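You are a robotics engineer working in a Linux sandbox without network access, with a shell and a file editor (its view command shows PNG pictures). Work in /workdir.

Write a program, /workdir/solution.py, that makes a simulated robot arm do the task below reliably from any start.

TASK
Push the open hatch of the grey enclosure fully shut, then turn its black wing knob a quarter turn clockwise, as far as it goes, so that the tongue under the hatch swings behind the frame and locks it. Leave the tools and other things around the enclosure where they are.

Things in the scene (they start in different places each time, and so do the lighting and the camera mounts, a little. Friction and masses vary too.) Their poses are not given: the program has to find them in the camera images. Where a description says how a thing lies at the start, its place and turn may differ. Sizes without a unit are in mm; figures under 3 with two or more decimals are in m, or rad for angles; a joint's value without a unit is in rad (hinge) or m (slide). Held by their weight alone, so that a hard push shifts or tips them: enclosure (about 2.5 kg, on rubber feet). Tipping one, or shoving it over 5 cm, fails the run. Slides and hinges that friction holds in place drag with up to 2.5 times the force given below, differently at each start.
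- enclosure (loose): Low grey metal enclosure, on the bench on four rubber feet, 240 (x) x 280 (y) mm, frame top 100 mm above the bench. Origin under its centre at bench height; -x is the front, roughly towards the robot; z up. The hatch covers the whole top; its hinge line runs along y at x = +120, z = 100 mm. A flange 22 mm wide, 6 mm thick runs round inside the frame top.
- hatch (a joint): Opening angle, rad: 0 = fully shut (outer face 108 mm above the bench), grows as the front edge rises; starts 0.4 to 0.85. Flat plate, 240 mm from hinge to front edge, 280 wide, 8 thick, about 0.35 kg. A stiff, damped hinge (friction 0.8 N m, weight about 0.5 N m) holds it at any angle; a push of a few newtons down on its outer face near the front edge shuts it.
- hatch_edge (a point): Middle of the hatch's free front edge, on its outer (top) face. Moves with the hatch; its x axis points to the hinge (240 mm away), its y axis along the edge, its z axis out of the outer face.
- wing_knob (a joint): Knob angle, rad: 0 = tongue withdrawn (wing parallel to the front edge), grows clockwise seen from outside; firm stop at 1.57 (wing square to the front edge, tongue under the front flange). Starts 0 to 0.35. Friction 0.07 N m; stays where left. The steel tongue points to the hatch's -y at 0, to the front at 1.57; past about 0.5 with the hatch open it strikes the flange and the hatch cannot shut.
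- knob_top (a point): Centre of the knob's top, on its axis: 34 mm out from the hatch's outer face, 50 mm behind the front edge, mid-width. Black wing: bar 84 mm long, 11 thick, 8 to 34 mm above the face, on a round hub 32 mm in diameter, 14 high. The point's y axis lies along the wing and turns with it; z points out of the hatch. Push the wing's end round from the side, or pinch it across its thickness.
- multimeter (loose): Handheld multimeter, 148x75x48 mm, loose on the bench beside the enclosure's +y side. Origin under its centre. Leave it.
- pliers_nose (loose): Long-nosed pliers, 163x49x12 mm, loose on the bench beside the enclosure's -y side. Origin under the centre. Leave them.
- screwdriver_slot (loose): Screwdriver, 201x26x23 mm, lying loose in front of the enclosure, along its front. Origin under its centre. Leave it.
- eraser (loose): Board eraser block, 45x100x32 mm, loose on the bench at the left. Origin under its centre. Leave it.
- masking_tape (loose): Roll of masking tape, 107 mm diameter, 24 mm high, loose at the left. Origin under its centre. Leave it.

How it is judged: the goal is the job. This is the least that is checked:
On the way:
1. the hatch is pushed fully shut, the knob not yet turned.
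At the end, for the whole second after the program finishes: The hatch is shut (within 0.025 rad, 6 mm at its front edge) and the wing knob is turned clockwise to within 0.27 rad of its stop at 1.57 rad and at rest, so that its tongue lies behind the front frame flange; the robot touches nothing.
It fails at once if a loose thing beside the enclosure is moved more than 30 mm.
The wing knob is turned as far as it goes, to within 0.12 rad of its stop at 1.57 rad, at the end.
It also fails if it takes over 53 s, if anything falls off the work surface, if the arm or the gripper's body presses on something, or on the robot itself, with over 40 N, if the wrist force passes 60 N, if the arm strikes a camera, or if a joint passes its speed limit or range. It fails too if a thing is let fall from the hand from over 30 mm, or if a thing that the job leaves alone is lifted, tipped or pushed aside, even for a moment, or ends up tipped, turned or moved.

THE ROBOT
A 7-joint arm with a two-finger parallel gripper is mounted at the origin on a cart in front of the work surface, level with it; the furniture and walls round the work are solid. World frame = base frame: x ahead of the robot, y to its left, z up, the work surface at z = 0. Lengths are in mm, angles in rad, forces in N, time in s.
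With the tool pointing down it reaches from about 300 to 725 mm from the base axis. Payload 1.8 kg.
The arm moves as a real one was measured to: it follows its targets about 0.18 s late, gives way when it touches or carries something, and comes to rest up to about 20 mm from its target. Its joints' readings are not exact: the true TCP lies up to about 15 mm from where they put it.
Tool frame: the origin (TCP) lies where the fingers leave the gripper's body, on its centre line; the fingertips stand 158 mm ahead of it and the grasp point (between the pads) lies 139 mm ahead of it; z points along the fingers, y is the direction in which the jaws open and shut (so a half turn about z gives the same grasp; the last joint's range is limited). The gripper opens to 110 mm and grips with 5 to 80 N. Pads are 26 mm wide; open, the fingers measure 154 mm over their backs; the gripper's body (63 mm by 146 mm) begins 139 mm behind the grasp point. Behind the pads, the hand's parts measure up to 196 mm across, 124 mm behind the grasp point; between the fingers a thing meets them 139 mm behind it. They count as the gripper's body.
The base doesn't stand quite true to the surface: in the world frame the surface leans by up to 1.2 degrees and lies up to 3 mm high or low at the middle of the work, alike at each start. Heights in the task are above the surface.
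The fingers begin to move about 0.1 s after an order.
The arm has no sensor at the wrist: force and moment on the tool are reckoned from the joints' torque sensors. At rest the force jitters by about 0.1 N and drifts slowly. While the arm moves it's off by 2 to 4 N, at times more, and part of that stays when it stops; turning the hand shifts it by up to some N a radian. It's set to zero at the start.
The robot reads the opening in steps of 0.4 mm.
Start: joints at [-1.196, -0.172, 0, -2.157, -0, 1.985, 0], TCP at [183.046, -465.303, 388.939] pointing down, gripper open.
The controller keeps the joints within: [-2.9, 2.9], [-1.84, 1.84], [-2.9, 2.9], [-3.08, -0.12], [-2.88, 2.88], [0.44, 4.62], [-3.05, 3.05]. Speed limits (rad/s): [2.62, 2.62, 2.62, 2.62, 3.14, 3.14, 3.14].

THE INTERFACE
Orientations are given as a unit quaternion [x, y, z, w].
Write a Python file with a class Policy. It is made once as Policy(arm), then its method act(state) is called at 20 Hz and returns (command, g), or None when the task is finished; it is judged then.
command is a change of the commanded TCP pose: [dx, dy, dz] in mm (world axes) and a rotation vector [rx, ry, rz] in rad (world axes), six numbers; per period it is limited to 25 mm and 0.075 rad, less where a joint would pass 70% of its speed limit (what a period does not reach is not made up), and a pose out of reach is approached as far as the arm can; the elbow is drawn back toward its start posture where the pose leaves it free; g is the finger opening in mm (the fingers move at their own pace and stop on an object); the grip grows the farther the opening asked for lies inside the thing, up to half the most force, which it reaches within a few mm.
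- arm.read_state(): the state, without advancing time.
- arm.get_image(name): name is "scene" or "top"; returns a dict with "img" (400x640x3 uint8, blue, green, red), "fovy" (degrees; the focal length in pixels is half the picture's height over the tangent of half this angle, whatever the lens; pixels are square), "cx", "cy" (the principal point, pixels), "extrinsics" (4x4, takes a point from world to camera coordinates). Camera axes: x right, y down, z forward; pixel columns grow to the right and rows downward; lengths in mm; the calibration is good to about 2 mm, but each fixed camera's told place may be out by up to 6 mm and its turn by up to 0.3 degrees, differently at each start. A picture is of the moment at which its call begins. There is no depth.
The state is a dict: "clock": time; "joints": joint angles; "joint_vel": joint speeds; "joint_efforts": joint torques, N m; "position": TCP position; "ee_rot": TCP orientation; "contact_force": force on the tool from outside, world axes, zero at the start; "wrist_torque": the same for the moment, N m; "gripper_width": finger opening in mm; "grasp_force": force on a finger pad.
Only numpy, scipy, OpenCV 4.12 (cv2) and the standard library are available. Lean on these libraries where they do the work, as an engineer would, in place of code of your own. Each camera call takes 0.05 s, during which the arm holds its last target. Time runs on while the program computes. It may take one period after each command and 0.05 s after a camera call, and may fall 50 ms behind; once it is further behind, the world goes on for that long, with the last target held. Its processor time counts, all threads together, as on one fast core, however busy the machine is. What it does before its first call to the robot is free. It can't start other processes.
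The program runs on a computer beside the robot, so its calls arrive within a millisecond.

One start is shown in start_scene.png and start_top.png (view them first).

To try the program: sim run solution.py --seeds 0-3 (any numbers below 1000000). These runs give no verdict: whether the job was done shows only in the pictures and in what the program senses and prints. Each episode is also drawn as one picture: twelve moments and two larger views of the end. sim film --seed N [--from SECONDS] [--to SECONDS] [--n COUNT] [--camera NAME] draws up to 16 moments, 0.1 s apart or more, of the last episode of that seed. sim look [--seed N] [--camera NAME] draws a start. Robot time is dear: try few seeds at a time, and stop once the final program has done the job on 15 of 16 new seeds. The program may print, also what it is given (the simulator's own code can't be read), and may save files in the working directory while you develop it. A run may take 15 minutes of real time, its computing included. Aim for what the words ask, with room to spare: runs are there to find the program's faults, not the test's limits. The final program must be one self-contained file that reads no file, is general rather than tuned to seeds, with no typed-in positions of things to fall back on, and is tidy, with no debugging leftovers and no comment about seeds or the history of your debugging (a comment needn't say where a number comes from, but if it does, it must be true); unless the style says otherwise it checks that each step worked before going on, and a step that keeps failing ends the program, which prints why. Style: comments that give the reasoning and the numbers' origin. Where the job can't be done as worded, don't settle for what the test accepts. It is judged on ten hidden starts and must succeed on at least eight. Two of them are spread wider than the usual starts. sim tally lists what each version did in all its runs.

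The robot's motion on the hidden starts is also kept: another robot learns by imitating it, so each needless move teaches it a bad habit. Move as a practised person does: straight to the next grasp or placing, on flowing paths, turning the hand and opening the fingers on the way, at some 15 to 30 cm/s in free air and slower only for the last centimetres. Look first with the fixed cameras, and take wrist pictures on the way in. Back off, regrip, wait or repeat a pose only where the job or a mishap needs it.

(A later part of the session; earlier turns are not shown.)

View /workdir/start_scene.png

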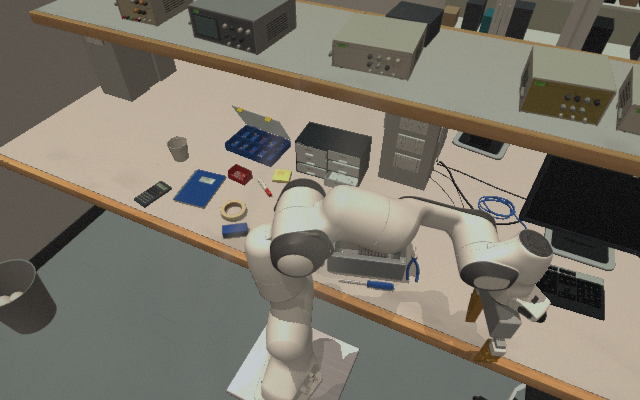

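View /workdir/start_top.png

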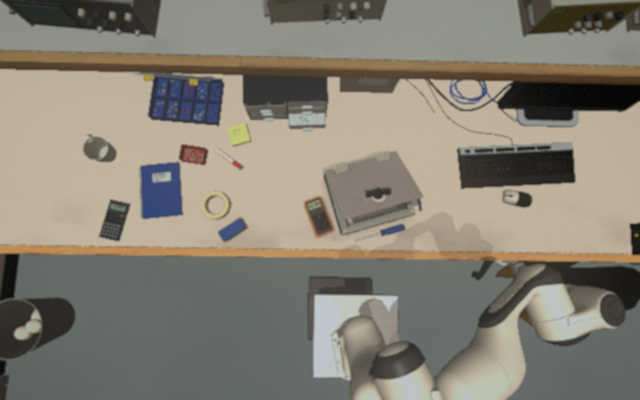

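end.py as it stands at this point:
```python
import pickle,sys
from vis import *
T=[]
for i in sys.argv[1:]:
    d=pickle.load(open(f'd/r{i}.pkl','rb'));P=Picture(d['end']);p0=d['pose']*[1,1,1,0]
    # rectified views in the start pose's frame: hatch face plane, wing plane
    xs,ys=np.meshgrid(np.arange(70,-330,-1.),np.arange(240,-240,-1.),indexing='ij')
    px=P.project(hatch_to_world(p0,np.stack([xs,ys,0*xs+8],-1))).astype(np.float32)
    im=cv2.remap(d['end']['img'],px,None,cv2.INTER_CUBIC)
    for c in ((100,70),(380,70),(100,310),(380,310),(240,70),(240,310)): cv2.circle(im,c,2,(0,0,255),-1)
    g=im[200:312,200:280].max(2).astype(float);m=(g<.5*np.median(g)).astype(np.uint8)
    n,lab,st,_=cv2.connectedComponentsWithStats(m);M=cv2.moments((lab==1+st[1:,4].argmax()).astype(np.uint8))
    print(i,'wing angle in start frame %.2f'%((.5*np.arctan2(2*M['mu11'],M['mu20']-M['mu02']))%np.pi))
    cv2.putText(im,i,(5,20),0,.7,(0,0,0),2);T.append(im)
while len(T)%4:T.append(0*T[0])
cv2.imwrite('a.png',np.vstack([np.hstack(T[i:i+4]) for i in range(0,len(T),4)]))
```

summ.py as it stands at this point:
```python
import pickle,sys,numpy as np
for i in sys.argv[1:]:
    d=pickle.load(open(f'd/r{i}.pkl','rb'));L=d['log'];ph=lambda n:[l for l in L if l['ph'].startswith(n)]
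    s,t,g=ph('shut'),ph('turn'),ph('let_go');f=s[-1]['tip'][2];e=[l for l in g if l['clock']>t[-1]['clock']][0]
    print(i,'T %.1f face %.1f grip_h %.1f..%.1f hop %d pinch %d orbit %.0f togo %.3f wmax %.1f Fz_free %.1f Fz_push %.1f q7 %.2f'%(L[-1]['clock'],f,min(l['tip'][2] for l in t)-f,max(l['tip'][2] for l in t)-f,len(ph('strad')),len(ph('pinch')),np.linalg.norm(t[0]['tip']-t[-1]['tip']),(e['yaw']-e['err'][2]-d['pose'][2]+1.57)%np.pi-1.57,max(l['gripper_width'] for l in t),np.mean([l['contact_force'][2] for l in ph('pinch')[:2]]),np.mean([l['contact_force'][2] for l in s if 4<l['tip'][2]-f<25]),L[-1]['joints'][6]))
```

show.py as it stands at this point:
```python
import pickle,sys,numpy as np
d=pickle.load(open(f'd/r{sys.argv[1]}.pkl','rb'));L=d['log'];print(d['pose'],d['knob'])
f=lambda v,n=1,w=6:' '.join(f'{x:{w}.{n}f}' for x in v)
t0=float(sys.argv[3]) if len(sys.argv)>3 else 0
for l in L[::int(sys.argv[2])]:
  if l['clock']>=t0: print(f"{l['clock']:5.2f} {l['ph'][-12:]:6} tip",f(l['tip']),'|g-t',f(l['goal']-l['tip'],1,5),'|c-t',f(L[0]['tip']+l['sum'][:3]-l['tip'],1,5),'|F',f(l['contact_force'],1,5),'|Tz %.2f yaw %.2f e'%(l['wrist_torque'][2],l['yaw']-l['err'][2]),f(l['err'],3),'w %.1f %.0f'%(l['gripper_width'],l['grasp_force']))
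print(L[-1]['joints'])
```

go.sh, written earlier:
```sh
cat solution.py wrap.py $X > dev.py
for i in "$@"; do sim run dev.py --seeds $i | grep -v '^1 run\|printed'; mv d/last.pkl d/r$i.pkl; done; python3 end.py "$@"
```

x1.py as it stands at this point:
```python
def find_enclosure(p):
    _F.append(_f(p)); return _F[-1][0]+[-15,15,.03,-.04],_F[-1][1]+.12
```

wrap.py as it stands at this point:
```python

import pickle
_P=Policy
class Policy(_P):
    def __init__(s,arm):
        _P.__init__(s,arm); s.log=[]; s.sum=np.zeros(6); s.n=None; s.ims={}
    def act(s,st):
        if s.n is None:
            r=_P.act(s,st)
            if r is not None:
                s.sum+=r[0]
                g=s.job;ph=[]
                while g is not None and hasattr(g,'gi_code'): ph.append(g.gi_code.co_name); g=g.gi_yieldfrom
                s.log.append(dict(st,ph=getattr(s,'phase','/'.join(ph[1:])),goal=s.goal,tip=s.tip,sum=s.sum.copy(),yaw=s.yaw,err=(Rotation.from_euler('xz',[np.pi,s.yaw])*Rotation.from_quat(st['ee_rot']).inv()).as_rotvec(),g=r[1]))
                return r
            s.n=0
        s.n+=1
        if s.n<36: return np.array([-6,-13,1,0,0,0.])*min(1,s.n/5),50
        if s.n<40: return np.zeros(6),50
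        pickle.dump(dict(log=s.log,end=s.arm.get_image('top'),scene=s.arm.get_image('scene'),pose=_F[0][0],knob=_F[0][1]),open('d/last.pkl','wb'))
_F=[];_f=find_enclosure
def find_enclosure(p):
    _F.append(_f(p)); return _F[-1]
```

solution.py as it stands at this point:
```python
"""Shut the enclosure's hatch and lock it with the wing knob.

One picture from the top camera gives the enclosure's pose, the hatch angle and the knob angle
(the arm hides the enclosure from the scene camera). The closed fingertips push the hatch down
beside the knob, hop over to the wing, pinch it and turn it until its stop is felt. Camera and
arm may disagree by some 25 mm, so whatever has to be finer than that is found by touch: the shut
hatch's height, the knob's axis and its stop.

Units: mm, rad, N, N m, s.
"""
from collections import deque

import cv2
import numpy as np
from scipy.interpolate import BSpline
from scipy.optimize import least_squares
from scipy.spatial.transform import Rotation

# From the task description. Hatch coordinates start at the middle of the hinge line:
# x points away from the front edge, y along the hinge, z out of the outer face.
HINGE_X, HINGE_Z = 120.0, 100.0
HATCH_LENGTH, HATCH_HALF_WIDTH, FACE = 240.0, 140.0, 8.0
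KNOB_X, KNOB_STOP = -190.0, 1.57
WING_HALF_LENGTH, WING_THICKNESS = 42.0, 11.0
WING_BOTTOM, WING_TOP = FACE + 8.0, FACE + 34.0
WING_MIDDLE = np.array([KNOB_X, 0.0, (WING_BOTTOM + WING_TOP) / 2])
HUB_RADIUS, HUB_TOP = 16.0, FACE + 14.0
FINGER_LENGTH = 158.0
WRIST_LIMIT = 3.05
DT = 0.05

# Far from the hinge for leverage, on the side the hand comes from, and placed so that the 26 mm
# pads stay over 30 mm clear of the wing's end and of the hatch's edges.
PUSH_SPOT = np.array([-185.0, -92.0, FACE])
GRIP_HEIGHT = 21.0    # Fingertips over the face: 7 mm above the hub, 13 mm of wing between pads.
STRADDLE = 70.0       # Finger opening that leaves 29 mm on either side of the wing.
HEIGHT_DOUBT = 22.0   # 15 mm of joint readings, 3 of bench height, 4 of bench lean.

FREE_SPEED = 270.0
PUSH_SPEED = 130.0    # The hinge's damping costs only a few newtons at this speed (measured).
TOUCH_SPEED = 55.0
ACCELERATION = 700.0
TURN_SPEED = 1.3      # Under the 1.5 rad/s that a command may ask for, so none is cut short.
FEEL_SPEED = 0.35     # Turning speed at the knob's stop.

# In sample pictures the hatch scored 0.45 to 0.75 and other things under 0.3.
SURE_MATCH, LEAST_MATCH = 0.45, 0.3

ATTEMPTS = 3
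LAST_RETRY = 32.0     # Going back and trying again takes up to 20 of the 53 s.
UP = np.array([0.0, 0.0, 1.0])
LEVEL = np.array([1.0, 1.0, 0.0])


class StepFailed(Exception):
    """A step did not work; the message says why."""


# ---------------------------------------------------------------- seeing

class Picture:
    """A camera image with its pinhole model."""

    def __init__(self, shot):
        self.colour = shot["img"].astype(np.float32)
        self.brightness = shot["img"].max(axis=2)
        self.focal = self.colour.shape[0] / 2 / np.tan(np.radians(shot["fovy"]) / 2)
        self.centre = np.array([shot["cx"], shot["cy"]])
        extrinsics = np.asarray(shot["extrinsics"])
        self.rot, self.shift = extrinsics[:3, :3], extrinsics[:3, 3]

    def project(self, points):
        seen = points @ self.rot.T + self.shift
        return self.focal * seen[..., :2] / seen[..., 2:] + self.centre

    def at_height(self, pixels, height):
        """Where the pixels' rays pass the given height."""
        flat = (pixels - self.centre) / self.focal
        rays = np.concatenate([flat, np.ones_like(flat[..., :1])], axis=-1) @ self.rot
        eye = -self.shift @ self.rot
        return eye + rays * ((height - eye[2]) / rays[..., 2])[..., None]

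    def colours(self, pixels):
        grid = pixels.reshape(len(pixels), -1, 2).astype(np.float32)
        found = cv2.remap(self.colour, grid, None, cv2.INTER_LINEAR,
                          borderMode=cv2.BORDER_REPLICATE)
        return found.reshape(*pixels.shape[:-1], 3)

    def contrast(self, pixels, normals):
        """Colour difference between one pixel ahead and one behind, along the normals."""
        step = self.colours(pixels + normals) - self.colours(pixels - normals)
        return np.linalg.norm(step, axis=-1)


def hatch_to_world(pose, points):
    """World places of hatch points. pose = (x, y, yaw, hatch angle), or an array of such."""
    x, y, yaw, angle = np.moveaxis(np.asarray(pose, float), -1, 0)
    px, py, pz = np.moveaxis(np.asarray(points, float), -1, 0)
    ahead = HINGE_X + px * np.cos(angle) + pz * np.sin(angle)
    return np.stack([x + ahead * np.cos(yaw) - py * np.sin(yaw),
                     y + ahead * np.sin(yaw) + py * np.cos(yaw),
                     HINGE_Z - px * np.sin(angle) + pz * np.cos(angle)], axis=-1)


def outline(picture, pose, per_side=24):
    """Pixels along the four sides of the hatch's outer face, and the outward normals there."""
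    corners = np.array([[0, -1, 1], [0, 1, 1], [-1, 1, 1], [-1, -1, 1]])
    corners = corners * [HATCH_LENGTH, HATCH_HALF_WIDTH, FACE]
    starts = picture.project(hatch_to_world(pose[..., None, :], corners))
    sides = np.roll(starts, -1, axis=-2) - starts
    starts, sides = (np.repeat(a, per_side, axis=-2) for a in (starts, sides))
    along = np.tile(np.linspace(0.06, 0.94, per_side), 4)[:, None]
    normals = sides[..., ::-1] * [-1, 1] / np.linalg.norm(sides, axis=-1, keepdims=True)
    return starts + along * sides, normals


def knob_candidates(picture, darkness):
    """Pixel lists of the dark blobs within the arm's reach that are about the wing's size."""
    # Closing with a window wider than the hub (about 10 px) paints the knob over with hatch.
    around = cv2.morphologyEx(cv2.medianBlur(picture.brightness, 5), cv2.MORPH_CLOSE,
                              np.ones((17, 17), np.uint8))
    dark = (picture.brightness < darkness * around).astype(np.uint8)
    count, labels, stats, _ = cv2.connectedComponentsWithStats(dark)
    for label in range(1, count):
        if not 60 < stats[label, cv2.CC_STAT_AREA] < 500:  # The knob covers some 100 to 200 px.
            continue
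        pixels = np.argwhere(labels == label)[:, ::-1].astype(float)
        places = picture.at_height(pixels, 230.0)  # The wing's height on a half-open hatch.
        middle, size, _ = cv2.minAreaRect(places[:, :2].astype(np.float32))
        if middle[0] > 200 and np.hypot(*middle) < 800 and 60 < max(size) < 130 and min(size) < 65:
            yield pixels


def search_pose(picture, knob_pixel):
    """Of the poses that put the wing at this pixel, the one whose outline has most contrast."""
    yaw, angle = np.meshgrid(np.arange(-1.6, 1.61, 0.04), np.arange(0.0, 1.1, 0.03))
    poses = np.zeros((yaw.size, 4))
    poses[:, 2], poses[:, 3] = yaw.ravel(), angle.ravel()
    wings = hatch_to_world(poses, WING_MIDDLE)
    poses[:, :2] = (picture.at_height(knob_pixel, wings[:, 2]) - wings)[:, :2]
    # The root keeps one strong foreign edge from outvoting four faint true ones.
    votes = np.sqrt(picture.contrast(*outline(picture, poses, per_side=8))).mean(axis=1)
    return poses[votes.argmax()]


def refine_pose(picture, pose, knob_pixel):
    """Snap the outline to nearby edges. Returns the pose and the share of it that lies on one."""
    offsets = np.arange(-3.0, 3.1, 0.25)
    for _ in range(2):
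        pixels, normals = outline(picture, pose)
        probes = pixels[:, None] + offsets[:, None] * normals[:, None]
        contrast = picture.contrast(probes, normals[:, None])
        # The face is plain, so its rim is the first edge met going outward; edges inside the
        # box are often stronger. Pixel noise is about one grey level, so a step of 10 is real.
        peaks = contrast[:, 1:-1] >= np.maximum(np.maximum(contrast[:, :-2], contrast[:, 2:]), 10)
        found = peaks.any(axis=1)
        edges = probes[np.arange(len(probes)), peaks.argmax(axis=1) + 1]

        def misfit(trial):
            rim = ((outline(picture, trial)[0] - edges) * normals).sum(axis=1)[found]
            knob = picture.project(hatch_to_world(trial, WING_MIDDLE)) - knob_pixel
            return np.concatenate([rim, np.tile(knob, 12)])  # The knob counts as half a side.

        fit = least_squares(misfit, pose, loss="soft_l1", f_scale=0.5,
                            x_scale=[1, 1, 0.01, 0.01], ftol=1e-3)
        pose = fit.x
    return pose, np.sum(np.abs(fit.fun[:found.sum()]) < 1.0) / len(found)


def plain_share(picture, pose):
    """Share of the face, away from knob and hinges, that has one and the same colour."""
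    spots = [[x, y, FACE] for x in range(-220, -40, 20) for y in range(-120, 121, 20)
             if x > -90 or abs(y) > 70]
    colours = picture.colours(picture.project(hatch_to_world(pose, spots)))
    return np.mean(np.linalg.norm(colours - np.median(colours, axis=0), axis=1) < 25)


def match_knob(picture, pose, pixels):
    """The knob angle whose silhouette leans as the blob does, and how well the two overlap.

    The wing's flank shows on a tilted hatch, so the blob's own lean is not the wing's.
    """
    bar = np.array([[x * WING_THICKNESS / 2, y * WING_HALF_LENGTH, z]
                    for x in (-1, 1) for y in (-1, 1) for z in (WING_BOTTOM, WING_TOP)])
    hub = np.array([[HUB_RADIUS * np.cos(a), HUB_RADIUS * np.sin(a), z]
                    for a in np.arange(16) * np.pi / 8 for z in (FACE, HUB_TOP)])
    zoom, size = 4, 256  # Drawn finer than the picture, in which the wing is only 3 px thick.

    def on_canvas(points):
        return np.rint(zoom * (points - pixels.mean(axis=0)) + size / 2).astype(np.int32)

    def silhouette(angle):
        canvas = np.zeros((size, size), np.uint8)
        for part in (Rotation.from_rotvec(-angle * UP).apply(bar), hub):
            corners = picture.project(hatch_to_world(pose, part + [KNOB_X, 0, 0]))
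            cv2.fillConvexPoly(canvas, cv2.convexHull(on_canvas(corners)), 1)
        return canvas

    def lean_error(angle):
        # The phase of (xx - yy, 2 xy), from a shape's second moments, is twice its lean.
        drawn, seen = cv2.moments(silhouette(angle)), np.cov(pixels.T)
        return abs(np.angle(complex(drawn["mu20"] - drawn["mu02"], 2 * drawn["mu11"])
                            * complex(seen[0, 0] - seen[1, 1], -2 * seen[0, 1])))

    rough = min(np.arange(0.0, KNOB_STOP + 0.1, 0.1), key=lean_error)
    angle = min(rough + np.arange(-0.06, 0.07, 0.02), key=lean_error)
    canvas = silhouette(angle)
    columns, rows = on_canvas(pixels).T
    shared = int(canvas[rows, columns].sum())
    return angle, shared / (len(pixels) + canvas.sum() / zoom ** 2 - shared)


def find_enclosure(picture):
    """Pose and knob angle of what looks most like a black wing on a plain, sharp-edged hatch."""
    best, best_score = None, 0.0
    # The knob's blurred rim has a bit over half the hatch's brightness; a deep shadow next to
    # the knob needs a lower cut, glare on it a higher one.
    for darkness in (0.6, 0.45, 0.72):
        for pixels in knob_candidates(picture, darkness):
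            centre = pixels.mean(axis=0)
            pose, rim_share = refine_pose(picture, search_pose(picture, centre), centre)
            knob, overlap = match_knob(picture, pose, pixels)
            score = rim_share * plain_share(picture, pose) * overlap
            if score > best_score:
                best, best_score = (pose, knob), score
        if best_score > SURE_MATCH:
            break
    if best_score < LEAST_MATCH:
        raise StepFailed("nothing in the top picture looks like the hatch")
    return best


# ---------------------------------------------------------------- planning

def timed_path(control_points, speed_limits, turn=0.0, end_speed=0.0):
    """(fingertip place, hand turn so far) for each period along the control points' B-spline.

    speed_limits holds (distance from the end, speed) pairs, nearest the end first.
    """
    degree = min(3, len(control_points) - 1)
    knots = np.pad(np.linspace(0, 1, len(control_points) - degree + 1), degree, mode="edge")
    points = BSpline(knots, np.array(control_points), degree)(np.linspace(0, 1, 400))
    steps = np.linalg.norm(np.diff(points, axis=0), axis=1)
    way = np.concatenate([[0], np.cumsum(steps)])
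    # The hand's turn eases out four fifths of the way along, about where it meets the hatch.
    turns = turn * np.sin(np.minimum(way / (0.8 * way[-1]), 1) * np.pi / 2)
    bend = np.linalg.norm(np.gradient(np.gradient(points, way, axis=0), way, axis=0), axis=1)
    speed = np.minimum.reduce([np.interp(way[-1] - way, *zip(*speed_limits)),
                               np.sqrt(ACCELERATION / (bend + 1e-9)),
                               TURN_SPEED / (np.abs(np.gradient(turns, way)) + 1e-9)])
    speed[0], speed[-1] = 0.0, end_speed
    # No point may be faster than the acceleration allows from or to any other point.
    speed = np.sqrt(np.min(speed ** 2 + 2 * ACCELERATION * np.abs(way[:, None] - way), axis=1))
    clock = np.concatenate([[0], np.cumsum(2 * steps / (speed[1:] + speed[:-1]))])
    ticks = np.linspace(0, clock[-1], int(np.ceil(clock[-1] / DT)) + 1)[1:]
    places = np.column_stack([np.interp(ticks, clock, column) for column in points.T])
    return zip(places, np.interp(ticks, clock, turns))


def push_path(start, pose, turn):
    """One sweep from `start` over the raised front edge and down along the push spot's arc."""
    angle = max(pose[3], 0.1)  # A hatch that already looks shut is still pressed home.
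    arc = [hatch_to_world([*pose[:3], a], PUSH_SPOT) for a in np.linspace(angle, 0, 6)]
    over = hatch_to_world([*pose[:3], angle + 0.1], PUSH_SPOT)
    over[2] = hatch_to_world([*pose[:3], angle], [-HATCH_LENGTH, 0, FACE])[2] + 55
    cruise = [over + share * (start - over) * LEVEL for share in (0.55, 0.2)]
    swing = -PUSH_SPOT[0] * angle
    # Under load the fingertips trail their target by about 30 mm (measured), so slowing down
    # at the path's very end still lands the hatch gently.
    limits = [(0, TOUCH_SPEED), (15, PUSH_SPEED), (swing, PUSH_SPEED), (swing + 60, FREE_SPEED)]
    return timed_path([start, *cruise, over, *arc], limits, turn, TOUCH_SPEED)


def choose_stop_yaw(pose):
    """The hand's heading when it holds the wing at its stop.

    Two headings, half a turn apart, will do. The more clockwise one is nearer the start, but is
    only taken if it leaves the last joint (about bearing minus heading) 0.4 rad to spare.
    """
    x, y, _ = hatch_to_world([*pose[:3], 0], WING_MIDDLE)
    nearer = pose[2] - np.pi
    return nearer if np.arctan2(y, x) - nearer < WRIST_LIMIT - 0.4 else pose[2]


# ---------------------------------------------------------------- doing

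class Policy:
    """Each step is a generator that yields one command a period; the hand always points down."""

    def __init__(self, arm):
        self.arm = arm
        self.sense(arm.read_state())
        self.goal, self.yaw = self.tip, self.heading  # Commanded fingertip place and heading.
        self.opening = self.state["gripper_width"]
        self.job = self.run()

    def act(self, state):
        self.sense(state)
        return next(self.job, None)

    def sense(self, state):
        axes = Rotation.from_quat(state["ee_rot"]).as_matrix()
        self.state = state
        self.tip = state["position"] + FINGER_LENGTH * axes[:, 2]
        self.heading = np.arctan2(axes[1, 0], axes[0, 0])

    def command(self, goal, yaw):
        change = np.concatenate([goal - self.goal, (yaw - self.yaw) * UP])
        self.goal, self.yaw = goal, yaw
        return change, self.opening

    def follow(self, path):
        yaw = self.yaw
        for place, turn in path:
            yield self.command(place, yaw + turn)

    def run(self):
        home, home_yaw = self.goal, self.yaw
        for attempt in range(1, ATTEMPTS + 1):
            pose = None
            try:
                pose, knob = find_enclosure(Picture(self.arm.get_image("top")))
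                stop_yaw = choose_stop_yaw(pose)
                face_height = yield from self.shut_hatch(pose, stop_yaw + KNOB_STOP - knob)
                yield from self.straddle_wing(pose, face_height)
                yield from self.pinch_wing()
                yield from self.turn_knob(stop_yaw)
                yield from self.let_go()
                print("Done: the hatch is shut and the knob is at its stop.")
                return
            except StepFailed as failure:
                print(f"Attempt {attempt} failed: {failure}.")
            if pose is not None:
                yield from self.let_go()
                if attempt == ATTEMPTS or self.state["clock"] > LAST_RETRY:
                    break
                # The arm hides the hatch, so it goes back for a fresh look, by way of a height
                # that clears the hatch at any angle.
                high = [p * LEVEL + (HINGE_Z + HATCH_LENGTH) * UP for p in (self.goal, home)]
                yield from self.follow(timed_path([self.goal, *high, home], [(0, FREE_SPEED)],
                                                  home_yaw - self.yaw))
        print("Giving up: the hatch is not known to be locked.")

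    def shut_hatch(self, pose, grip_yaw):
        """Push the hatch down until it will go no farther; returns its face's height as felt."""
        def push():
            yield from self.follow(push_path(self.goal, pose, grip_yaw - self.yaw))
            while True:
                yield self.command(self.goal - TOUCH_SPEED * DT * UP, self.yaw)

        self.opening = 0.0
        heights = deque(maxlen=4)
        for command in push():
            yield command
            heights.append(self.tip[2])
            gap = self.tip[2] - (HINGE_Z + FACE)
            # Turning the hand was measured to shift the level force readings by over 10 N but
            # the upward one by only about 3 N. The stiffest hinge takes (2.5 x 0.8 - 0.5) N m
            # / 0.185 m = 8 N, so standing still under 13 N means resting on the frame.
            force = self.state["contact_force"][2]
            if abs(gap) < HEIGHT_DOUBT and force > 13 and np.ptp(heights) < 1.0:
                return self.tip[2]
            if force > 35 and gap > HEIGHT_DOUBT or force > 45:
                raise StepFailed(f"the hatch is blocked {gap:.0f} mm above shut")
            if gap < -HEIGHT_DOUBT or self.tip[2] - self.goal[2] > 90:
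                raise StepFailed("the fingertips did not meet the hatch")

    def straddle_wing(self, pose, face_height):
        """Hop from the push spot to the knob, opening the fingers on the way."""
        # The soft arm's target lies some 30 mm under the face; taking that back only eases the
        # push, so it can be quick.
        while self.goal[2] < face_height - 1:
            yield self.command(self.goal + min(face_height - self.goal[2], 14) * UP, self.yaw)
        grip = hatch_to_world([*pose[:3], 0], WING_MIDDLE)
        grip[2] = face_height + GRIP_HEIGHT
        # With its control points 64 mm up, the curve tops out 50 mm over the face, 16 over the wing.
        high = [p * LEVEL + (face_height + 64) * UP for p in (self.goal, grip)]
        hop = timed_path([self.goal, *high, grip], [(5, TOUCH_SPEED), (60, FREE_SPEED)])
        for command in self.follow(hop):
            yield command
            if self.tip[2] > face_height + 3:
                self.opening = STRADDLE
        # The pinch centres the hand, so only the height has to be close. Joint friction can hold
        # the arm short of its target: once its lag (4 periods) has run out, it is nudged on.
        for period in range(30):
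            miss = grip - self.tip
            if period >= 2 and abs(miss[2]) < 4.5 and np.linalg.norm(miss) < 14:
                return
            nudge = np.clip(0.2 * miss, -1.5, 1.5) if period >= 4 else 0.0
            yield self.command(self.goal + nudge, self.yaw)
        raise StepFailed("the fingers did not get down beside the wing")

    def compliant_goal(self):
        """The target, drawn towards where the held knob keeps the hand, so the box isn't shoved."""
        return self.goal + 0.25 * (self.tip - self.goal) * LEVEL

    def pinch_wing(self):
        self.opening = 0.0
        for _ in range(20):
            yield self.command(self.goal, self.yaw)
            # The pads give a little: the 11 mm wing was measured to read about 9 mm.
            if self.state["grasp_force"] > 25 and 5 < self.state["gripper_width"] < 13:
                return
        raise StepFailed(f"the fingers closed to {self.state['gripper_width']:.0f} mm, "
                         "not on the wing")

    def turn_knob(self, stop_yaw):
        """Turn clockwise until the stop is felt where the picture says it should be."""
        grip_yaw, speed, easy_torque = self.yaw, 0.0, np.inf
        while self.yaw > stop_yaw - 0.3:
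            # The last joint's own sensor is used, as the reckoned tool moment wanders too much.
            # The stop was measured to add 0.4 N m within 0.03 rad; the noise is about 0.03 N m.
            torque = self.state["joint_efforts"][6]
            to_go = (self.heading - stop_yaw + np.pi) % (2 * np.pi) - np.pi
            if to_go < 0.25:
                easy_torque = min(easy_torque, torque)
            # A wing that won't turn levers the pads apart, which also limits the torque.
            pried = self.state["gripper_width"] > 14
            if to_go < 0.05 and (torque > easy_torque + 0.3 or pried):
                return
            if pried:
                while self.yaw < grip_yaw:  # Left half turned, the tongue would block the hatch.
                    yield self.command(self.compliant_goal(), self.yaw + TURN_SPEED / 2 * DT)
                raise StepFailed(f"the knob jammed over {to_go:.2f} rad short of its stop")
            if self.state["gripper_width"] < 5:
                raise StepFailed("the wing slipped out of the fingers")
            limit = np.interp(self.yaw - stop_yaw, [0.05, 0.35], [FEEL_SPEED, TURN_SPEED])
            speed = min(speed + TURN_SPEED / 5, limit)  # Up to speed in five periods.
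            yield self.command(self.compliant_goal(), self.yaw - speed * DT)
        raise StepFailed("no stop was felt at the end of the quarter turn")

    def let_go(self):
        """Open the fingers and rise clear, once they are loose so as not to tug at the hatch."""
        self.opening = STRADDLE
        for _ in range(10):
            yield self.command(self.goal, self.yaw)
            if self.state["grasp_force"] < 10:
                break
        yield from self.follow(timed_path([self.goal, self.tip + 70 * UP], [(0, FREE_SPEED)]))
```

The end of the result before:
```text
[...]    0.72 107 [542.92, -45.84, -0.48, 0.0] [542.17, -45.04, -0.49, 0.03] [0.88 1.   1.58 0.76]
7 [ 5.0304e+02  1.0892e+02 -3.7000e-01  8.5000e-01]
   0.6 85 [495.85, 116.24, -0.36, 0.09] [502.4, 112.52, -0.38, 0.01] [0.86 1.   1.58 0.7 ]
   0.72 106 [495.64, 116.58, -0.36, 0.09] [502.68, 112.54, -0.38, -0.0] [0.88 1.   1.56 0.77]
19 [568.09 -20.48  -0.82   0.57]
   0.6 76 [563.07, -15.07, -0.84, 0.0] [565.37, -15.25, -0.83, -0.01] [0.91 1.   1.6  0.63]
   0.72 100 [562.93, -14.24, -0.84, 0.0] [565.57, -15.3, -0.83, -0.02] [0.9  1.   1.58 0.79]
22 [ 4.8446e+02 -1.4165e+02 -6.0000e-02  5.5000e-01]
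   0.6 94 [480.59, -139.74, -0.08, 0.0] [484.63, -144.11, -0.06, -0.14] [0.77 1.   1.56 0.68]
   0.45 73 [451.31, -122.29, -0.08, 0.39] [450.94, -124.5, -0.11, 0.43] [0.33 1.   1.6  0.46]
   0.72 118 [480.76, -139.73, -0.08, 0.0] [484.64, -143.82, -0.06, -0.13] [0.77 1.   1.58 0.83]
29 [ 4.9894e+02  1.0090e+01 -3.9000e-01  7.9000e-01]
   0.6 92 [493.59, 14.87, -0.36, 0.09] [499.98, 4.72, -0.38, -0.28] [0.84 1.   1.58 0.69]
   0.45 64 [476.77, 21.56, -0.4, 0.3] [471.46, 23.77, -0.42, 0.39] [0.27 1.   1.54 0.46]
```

```bash
cd /workdir; python3 - <<'E'
s=open('solution.py').read()
def R(a,b):
    global s
    assert s.count(a)==1,a
    s=s.replace(a,b)
R("GRIP_HEIGHT = 21.0    # Fingertips over the face: 7 mm above the hub, 13 mm of wing between pads.","GRIP_HEIGHT = 23.0    # Fingertips over the face: 9 mm above the hub, 11 mm of wing between pads.")
R("STRADDLE = 70.0       # Finger opening that leaves 29 mm on either side of the wing.","STRADDLE = 95.0       # Finger opening that leaves 42 mm on either side of the wing.\nRELEASE = 50.0        # Enough to let go, as the hand is centred on the wing by then.")
R("def search_pose(picture, knob_pixel):","def search_pose(picture, knob_pixel, angle_range):")
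R("np.arange(0.0, 1.1, 0.03))","np.arange(*angle_range, 0.03))")
R("def refine_pose(picture, pose, knob_pixel):","def refine_pose(picture, pose, knob_pixel, angle_range):")
R("""            return np.concatenate([rim, np.tile(knob, 12)])  # The knob counts as half a side.
""","""            excess = trial[3] - np.clip(trial[3], *angle_range)
            # The knob counts as half a side; an angle 0.01 rad out of range as a side 1 px off.
            return np.concatenate([rim, np.tile(knob, 12), np.full(24, 100 * excess)])
""")
R('''def find_enclosure(picture):
    """Pose and knob angle of what looks most like a black wing on a plain, sharp-edged hatch."""''','''def find_enclosure(picture, angle_range):
    """Pose and knob angle of what looks most like a black wing on a plain, sharp-edged hatch.

    Small hatch angles look alike from above, so the caller says which ones are possible.
    """''')
R("""            pose, rim_share = refine_pose(picture, search_pose(picture, centre), centre)
""","""            pose = search_pose(picture, centre, angle_range)
            pose, rim_share = refine_pose(picture, pose, centre, angle_range)
""")
R("""        for attempt in range(1""","""        angle_range = (0.2, 1.1)  # The stated 0.4 to 0.85, with room for unusual starts.
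        for attempt in range(1""")
R("""get_image("top")))
""","""get_image("top")), angle_range)
""")
R("""                face_height = yield from self.shut_hatch(pose, stop_yaw + KNOB_STOP - knob)
""","""                angle_range = (0.0, 1.1)  # A push that fails may leave the hatch anywhere.
                face_height = yield from self.shut_hatch(pose, stop_yaw + KNOB_STOP - knob)
                angle_range = (0.0, 0.02)
""")
R("""                return
            nudge""","""                return
            if self.state["contact_force"][2] > 15:  # A finger stands on the wing.
                break
            nudge""")
R("""    def pinch_wing(self):
        self.opening = 0.0
        for _ in range(20):
            yield self.command(self.goal, self.yaw)
""","""    def pinch_wing(self):
        \"\"\"Close on the wing, letting the finger that touches first draw the hand to the middle.\"\"\"
        for _ in range(30):
            # At their own 400 mm/s the fingers would jerk the box instead of moving the hand, so
            # they slow to 80 mm/s where one of them may touch.
            self.opening = max(self.opening - (16 if self.opening > 60 else 4), 0.0)
            yield self.command(self.compliant_goal(), self.yaw)
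""")
R("""        self.opening = STRADDLE
        for _ in range(10)""","""        self.opening = max(self.opening, RELEASE)
        for _ in range(10)""")
open('solution.py','w').write(s)
E
sed -i 's/find_enclosure(p)/find_enclosure(p,a)/; s/_f(p)/_f(p,a)/' wrap.py x?.py
sed -i 's/    _F.append(_f(p,a))/    _I.append(p.colour);_F.append(_f(p,a))/' wrap.py x?.py; sed -i 's/^_F=\[\];/_F=[];_I=[];/; s/pose=_F\[0\]\[0\]/start=_I[0],pose=_F[0][0]/' wrap.py
cat >> summ.py <<'E'
    from solution import *
    z=lambda l:complex(*l['tip'][:2]);h=lambda l:l['yaw']-l['err'][2];r=np.exp(1j*(h(t[-1])-h(t[2])));c=(z(t[-1])-r*z(t[2]))/(1-r)-complex(*hatch_to_world(d['pose']*[1,1,1,0],WING_MIDDLE)[:2])
    p=ph('pinch')[-14:];print('      axis-cam %.0f %.0f  pinch drag %.0f mm, dF %.1f N'%(c.real,c.imag,abs(z(t[2])-z(p[0])),max(np.linalg.norm((l['contact_force']-p[0]['contact_force'])[:2]) for l in p+t[:2])))
E
bash go.sh 4; X=x1.py bash go.sh 7;  X=x3.py bash go.sh 3; python3 end.py 4 7 3 >/dev/null; python3 summ.py 1 19 22 29 4 7 3; python3 show.py 4 1 5.7 | cut -c1-66,90-200| head -26
```

View /workdir/a.png

```text
seed 4: ran (12.43 s, 0.08 s of it while the program computed)
  peaks (forces smoothed over 0.04 s; joint_speed as a share of its limit): {'wrist_N': 16.93, 'joint_speed': 0.42}
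    Done: the hatch is shut and the knob is at its stop.
seed 4 drawn, picture: /workdir/pics/film_47_4.png
4 wing angle in start frame 1.57
seed 7: ran (12.75 s, 0.1 s of it while the program computed)
  peaks (forces smoothed over 0.04 s; joint_speed as a share of its limit): {'wrist_N': 17.43, 'joint_speed': 0.42}
    Done: the hatch is shut and the knob is at its stop.
seed 7 drawn, picture: /workdir/pics/film_48_7.png
7 wing angle in start frame 1.58
seed 3: ran (21.99 s, 0.19 s of it while the program computed)
  peaks (forces smoothed over 0.04 s; joint_speed as a share of its limit): {'wrist_N': 18.43, 'joint_speed': 0.42}
    (array([ 5.23612111e+02, -1.31671993e+02,  3.38835876e-03,  5.00978689e-01]), np.float64(0.22000000000000003))
    Attempt 1 failed: the fingers closed to 0 mm, not on the wing.
    (array([ 5.22646175e+02, -1.31195329e+02,  2.48893484e-03, -2.08505987e-04]), np.float64(0.22000000000000003))
    Done: the hatch is shut and the knob is at its stop.
seed 3 drawn, picture: /workdir/pics/film_49_3.png
3 wing angle in start frame 1.58
1 T 8.7 face 110.6 grip_h 18.6..19.2 hop 27 pinch 6 orbit 19 togo -0.013 wmax 9.1 Fz_free -0.4 Fz_push 4.5 q7 2.52
      axis-cam 11 -15  pinch drag 4 mm, dF 2.2 N
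19 T 8.3 face 107.3 grip_h 18.3..18.4 hop 27 pinch 6 orbit 2 togo -0.030 wmax 9.1 Fz_free -2.1 Fz_push 2.6 q7 0.96
      axis-cam -1 -12  pinch drag 16 mm, dF 14.1 N
22 T 8.4 face 106.0 grip_h 22.0..22.0 hop 26 pinch 7 orbit 3 togo -0.011 wmax 8.7 Fz_free 1.3 Fz_push 4.6 q7 -0.22
      axis-cam 2 -5  pinch drag 6 mm, dF 9.6 N
29 T 8.9 face 106.3 grip_h 17.7..18.1 hop 27 pinch 6 orbit 4 togo -0.037 wmax 9.1 Fz_free 0.5 Fz_push 6.0 q7 0.51
      axis-cam 8 -11  pinch drag 1 mm, dF 3.1 N
4 T 9.0 face 107.0 grip_h 20.1..20.1 hop 27 pinch 16 orbit 6 togo -0.044 wmax 8.7 Fz_free -0.7 Fz_push 4.9 q7 0.53
      axis-cam 11 -10  pinch drag 21 mm, dF 7.7 N
7 T 9.3 face 106.3 grip_h 18.7..18.7 hop 26 pinch 16 orbit 9 togo -0.048 wmax 8.7 Fz_free 0.9 Fz_push 4.1 q7 0.76
      axis-cam 2 -3  pinch drag 28 mm, dF 9.9 N
3 T 18.6 face 106.9 grip_h 20.7..20.8 hop 52 pinch 46 orbit 1 togo -0.029 wmax 8.7 Fz_free -1.7 Fz_push 0.2 q7 -0.20
      axis-cam -0 -5  pinch drag 7 mm, dF 4.3 N
[ 5.48469491e+02 -5.35312983e+01 -4.86874981e-01  8.40509244e-01] 
 5.73 traddle_wing tip  478.6  -18.5  136.5 |g-t   8.0  -2.3  -6.6 |F   7.6   1.6   0.3 |Tz 0.39 yaw 0.76 e -0.007 -0.013 -0.017 w 94.9 0
 5.78 pinch_wing tip  479.1  -18.6  133.2 |g-t   5.7  -1.7  -3.3 |F   7.7   2.2  -1.2 |Tz 0.37 yaw 0.76 e -0.009 -0.015 -0.016 w 94.9 0
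 5.83 pinch_wing tip  479.3  -18.8  130.5 |g-t   4.1  -1.0  -0.6 |F   8.1   1.2  -0.2 |Tz 0.41 yaw 0.76 e -0.010 -0.017 -0.015 w 94.9 0
 5.88 pinch_wing tip  479.3  -19.2  128.5 |g-t   3.1  -0.5   1.4 |F   8.0   0.9   0.2 |Tz 0.42 yaw 0.76 e -0.011 -0.019 -0.014 w 94.9 0
 5.93 pinch_wing tip  479.0  -19.5  127.3 |g-t   2.5  -0.1   2.6 |F   7.0   1.1   0.2 |Tz 0.35 yaw 0.76 e -0.012 -0.021 -0.013 w 86.9 0
 5.98 pinch_wing tip  478.9  -19.7  126.9 |g-t   2.0   0.0   3.0 |F   7.5   0.7   0.2 |Tz 0.36 yaw 0.76 e -0.012 -0.022 -0.012 w 73.7 0
 6.03 pinch_wing tip  478.9  -19.6  127.0 |g-t   1.5  -0.0   2.9 |F   7.9   1.2   0.4 |Tz 0.37 yaw 0.76 e -0.013 -0.022 -0.012 w 58.6 0
 6.08 pinch_wing tip  481.1  -21.6  127.4 |g-t  -0.6   1.5   2.5 |F  11.1  -2.5  -3.0 |Tz 0.42 yaw 0.76 e -0.008 -0.015 -0.014 w 48.4 1
 6.13 pinch_wing tip  483.1  -23.8  127.5 |g-t  -1.9   2.8   2.4 |F  11.1  -2.3  -4.4 |Tz 0.38 yaw 0.76 e -0.006 -0.010 -0.012 w 42.3 2
 6.18 pinch_wing tip  484.7  -25.5  127.5 |g-t  -2.6   3.3   2.4 |F  12.4  -3.0  -4.5 |Tz 0.44 yaw 0.75 e -0.006 -0.005 -0.010 w 37.8 2
 6.23 pinch_wing tip  486.1  -27.0  127.4 |g-t  -3.1   3.6   2.5 |F  13.0  -2.8  -3.3 |Tz 0.42 yaw 0.75 e -0.005 -0.001 -0.008 w 33.3 3
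 6.28 pinch_wing tip  487.5  -28.4  127.3 |g-t  -3.3   3.8   2.6 |F  12.9  -3.3  -3.5 |Tz 0.41 yaw 0.75 e -0.004  0.002 -0.007 w 29.5 3
 6.33 pinch_wing tip  488.7  -29.8  127.2 |g-t  -3.4   3.9   2.7 |F  13.0  -4.9  -2.6 |Tz 0.42 yaw 0.75 e -0.003  0.006 -0.006 w 25.3 3
 6.38 pinch_wing tip  490.0  -31.1  127.1 |g-t  -3.5   3.9   2.8 |F  12.8  -5.1  -2.5 |Tz 0.38 yaw 0.75 e -0.002  0.009 -0.005 w 21.2 3
 6.43 pinch_wing tip  491.1  -32.4  127.1 |g-t  -3.5   3.9   2.8 |F  13.1  -4.4  -3.5 |Tz 0.36 yaw 0.75 e -0.001  0.012 -0.004 w 17.4 3
 6.48 pinch_wing tip  492.2  -33.7  127.1 |g-t  -3.4   3.9   2.8 |F  13.8  -3.2  -4.7 |Tz 0.40 yaw 0.75 e -0.000  0.014 -0.003 w 13.2 3
 6.53 pinch_wing tip  493.2  -34.8  127.1 |g-t  -3.3   3.8   2.8 |F  10.3  -0.0  -1.3 |Tz 0.43 yaw 0.74 e  0.000  0.015 -0.001 w 9.4 17
 6.58 turn_knob tip  493.4  -34.7  127.1 |g-t  -2.6   2.7   2.8 |c   7.8  -2.2   0.5 |Tz 0.49 yaw 0.74 e -0.000  0.015 -0.015 w 8.7 40
 6.63 turn_knob tip  493.4  -34.8  127.1 |g-t  -2.0   2.1   2.8 |c   8.1  -1.8   0.5 |Tz 0.52 yaw 0.75 e  0.000  0.015 -0.041 w 8.7 40
 6.68 turn_knob tip  493.4  -34.8  127.1 |g-t  -1.5   1.6   2.8 |c   8.4  -0.8   0.6 |Tz 0.53 yaw 0.74 e  0.000  0.015 -0.080 w 8.7 40
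 6.73 turn_knob tip  493.4  -34.9  127.1 |g-t  -1.1   1.3   2.8 |c   8.6  -0.2   0.8 |Tz 0.54 yaw 0.74 e  0.001  0.015 -0.131 w 8.7 40
 6.78 turn_knob tip  493.4  -34.9  127.1 |g-t  -0.9   1.0   2.8 |c   8.1   0.6   1.6 |Tz 0.58 yaw 0.74 e  0.001  0.015 -0.190 w 8.7 40
 6.83 turn_knob tip  493.4  -34.8  127.1 |g-t  -0.6   0.7   2.8 |c   8.4   1.4   1.4 |Tz 0.59 yaw 0.72 e  0.001  0.015 -0.236 w 8.7 40
 6.88 turn_knob tip  493.3  -34.7  127.1 |g-t  -0.4   0.4   2.8 |c   8.7   0.3  -0.2 |Tz 0.64 yaw 0.69 e  0.001  0.015 -0.270 w 8.7 40
 6.93 turn_knob tip  493.1  -34.5  127.1 |g-t  -0.2   0.2   2.8 |c   8.0   0.3   1.0 |Tz 0.62 yaw 0.64 e  0.001  0.014 -0.291 w 8.7 40
```

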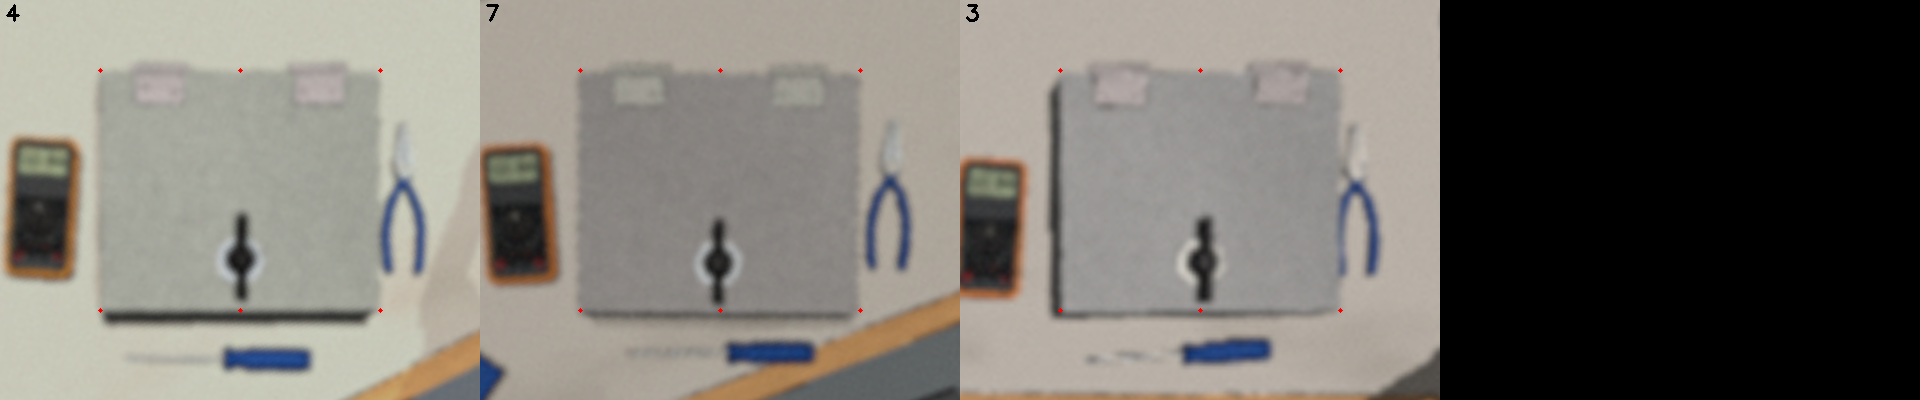

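```bash
cd /workdir; python3 - <<'E'
s=open('solution.py').read()
def R(a,b):
    global s
    assert s.count(a)==1,a
    s=s.replace(a,b)
if 'AIM_OFFSET' not in s:
  R("4 of bench lean.\n","""4 of bench lean.
# Hand-eye correction. In trials the arm felt the knob's axis on average 4 mm beyond and 8 mm to
# the right of where the camera put it, and it tended to stop a few mm short in x.
AIM_OFFSET = np.array([8.0, -8.0, 0.0])
""")
  R("grip = hatch_to_world([*pose[:3], 0], WING_MIDDLE)\n","grip = hatch_to_world([*pose[:3], 0], WING_MIDDLE) + AIM_OFFSET\n")
  R("# With its control points 64 mm up, the curve tops out 50 mm over the face, 16 over the wing.","# Control points 64 mm up make the curve top out 50 mm over the face, 16 over the wing.")
  R("some 100 to 200 px","some 80 to 200 px")
  R("if force > 35 and gap > HEIGHT_DOUBT or force > 45:","if force > (35 if gap > HEIGHT_DOUBT else 45):  # Well under the wrist's 60 N.")
  R("""        self.sense(arm.read_state())""","""        self.sense(arm.read_state())""")
open('solution.py','w').write(s)
E
awk 'length>100' solution.py; sim run solution.py --seeds 100-103
```

```text
seed 100: ran (10.87 s, 0.28 s of it while the program computed)
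  peaks (forces smoothed over 0.04 s; joint_speed as a share of its limit): {'wrist_N': 17.41, 'joint_speed': 0.42}
  printed:
    Done: the hatch is shut and the knob is at its stop.
seed 101: ran (10.46 s, 0.11 s of it while the program computed)
  peaks (forces smoothed over 0.04 s; joint_speed as a share of its limit): {'wrist_N': 15.73, 'joint_speed': 0.42}
  printed:
    Done: the hatch is shut and the knob is at its stop.
seed 102: ran (11.48 s, 0.08 s of it while the program computed)
  peaks (forces smoothed over 0.04 s; joint_speed as a share of its limit): {'wrist_N': 16.05, 'joint_speed': 0.42}
  printed:
    Done: the hatch is shut and the knob is at its stop.
seed 103: ran (10.49 s, 0.09 s of it while the program computed)
  peaks (forces smoothed over 0.04 s; joint_speed as a share of its limit): {'wrist_N': 15.74, 'joint_speed': 0.41}
  printed:
    Done: the hatch is shut and the knob is at its stop.
seed 100 drawn, picture: /workdir/pics/film_53_100.png
seed 101 drawn, picture: /workdir/pics/film_53_101.png
seed 102 drawn, picture: /workdir/pics/film_53_102.png
seed 103 drawn, picture: /workdir/pics/film_53_103.png
4 run
```

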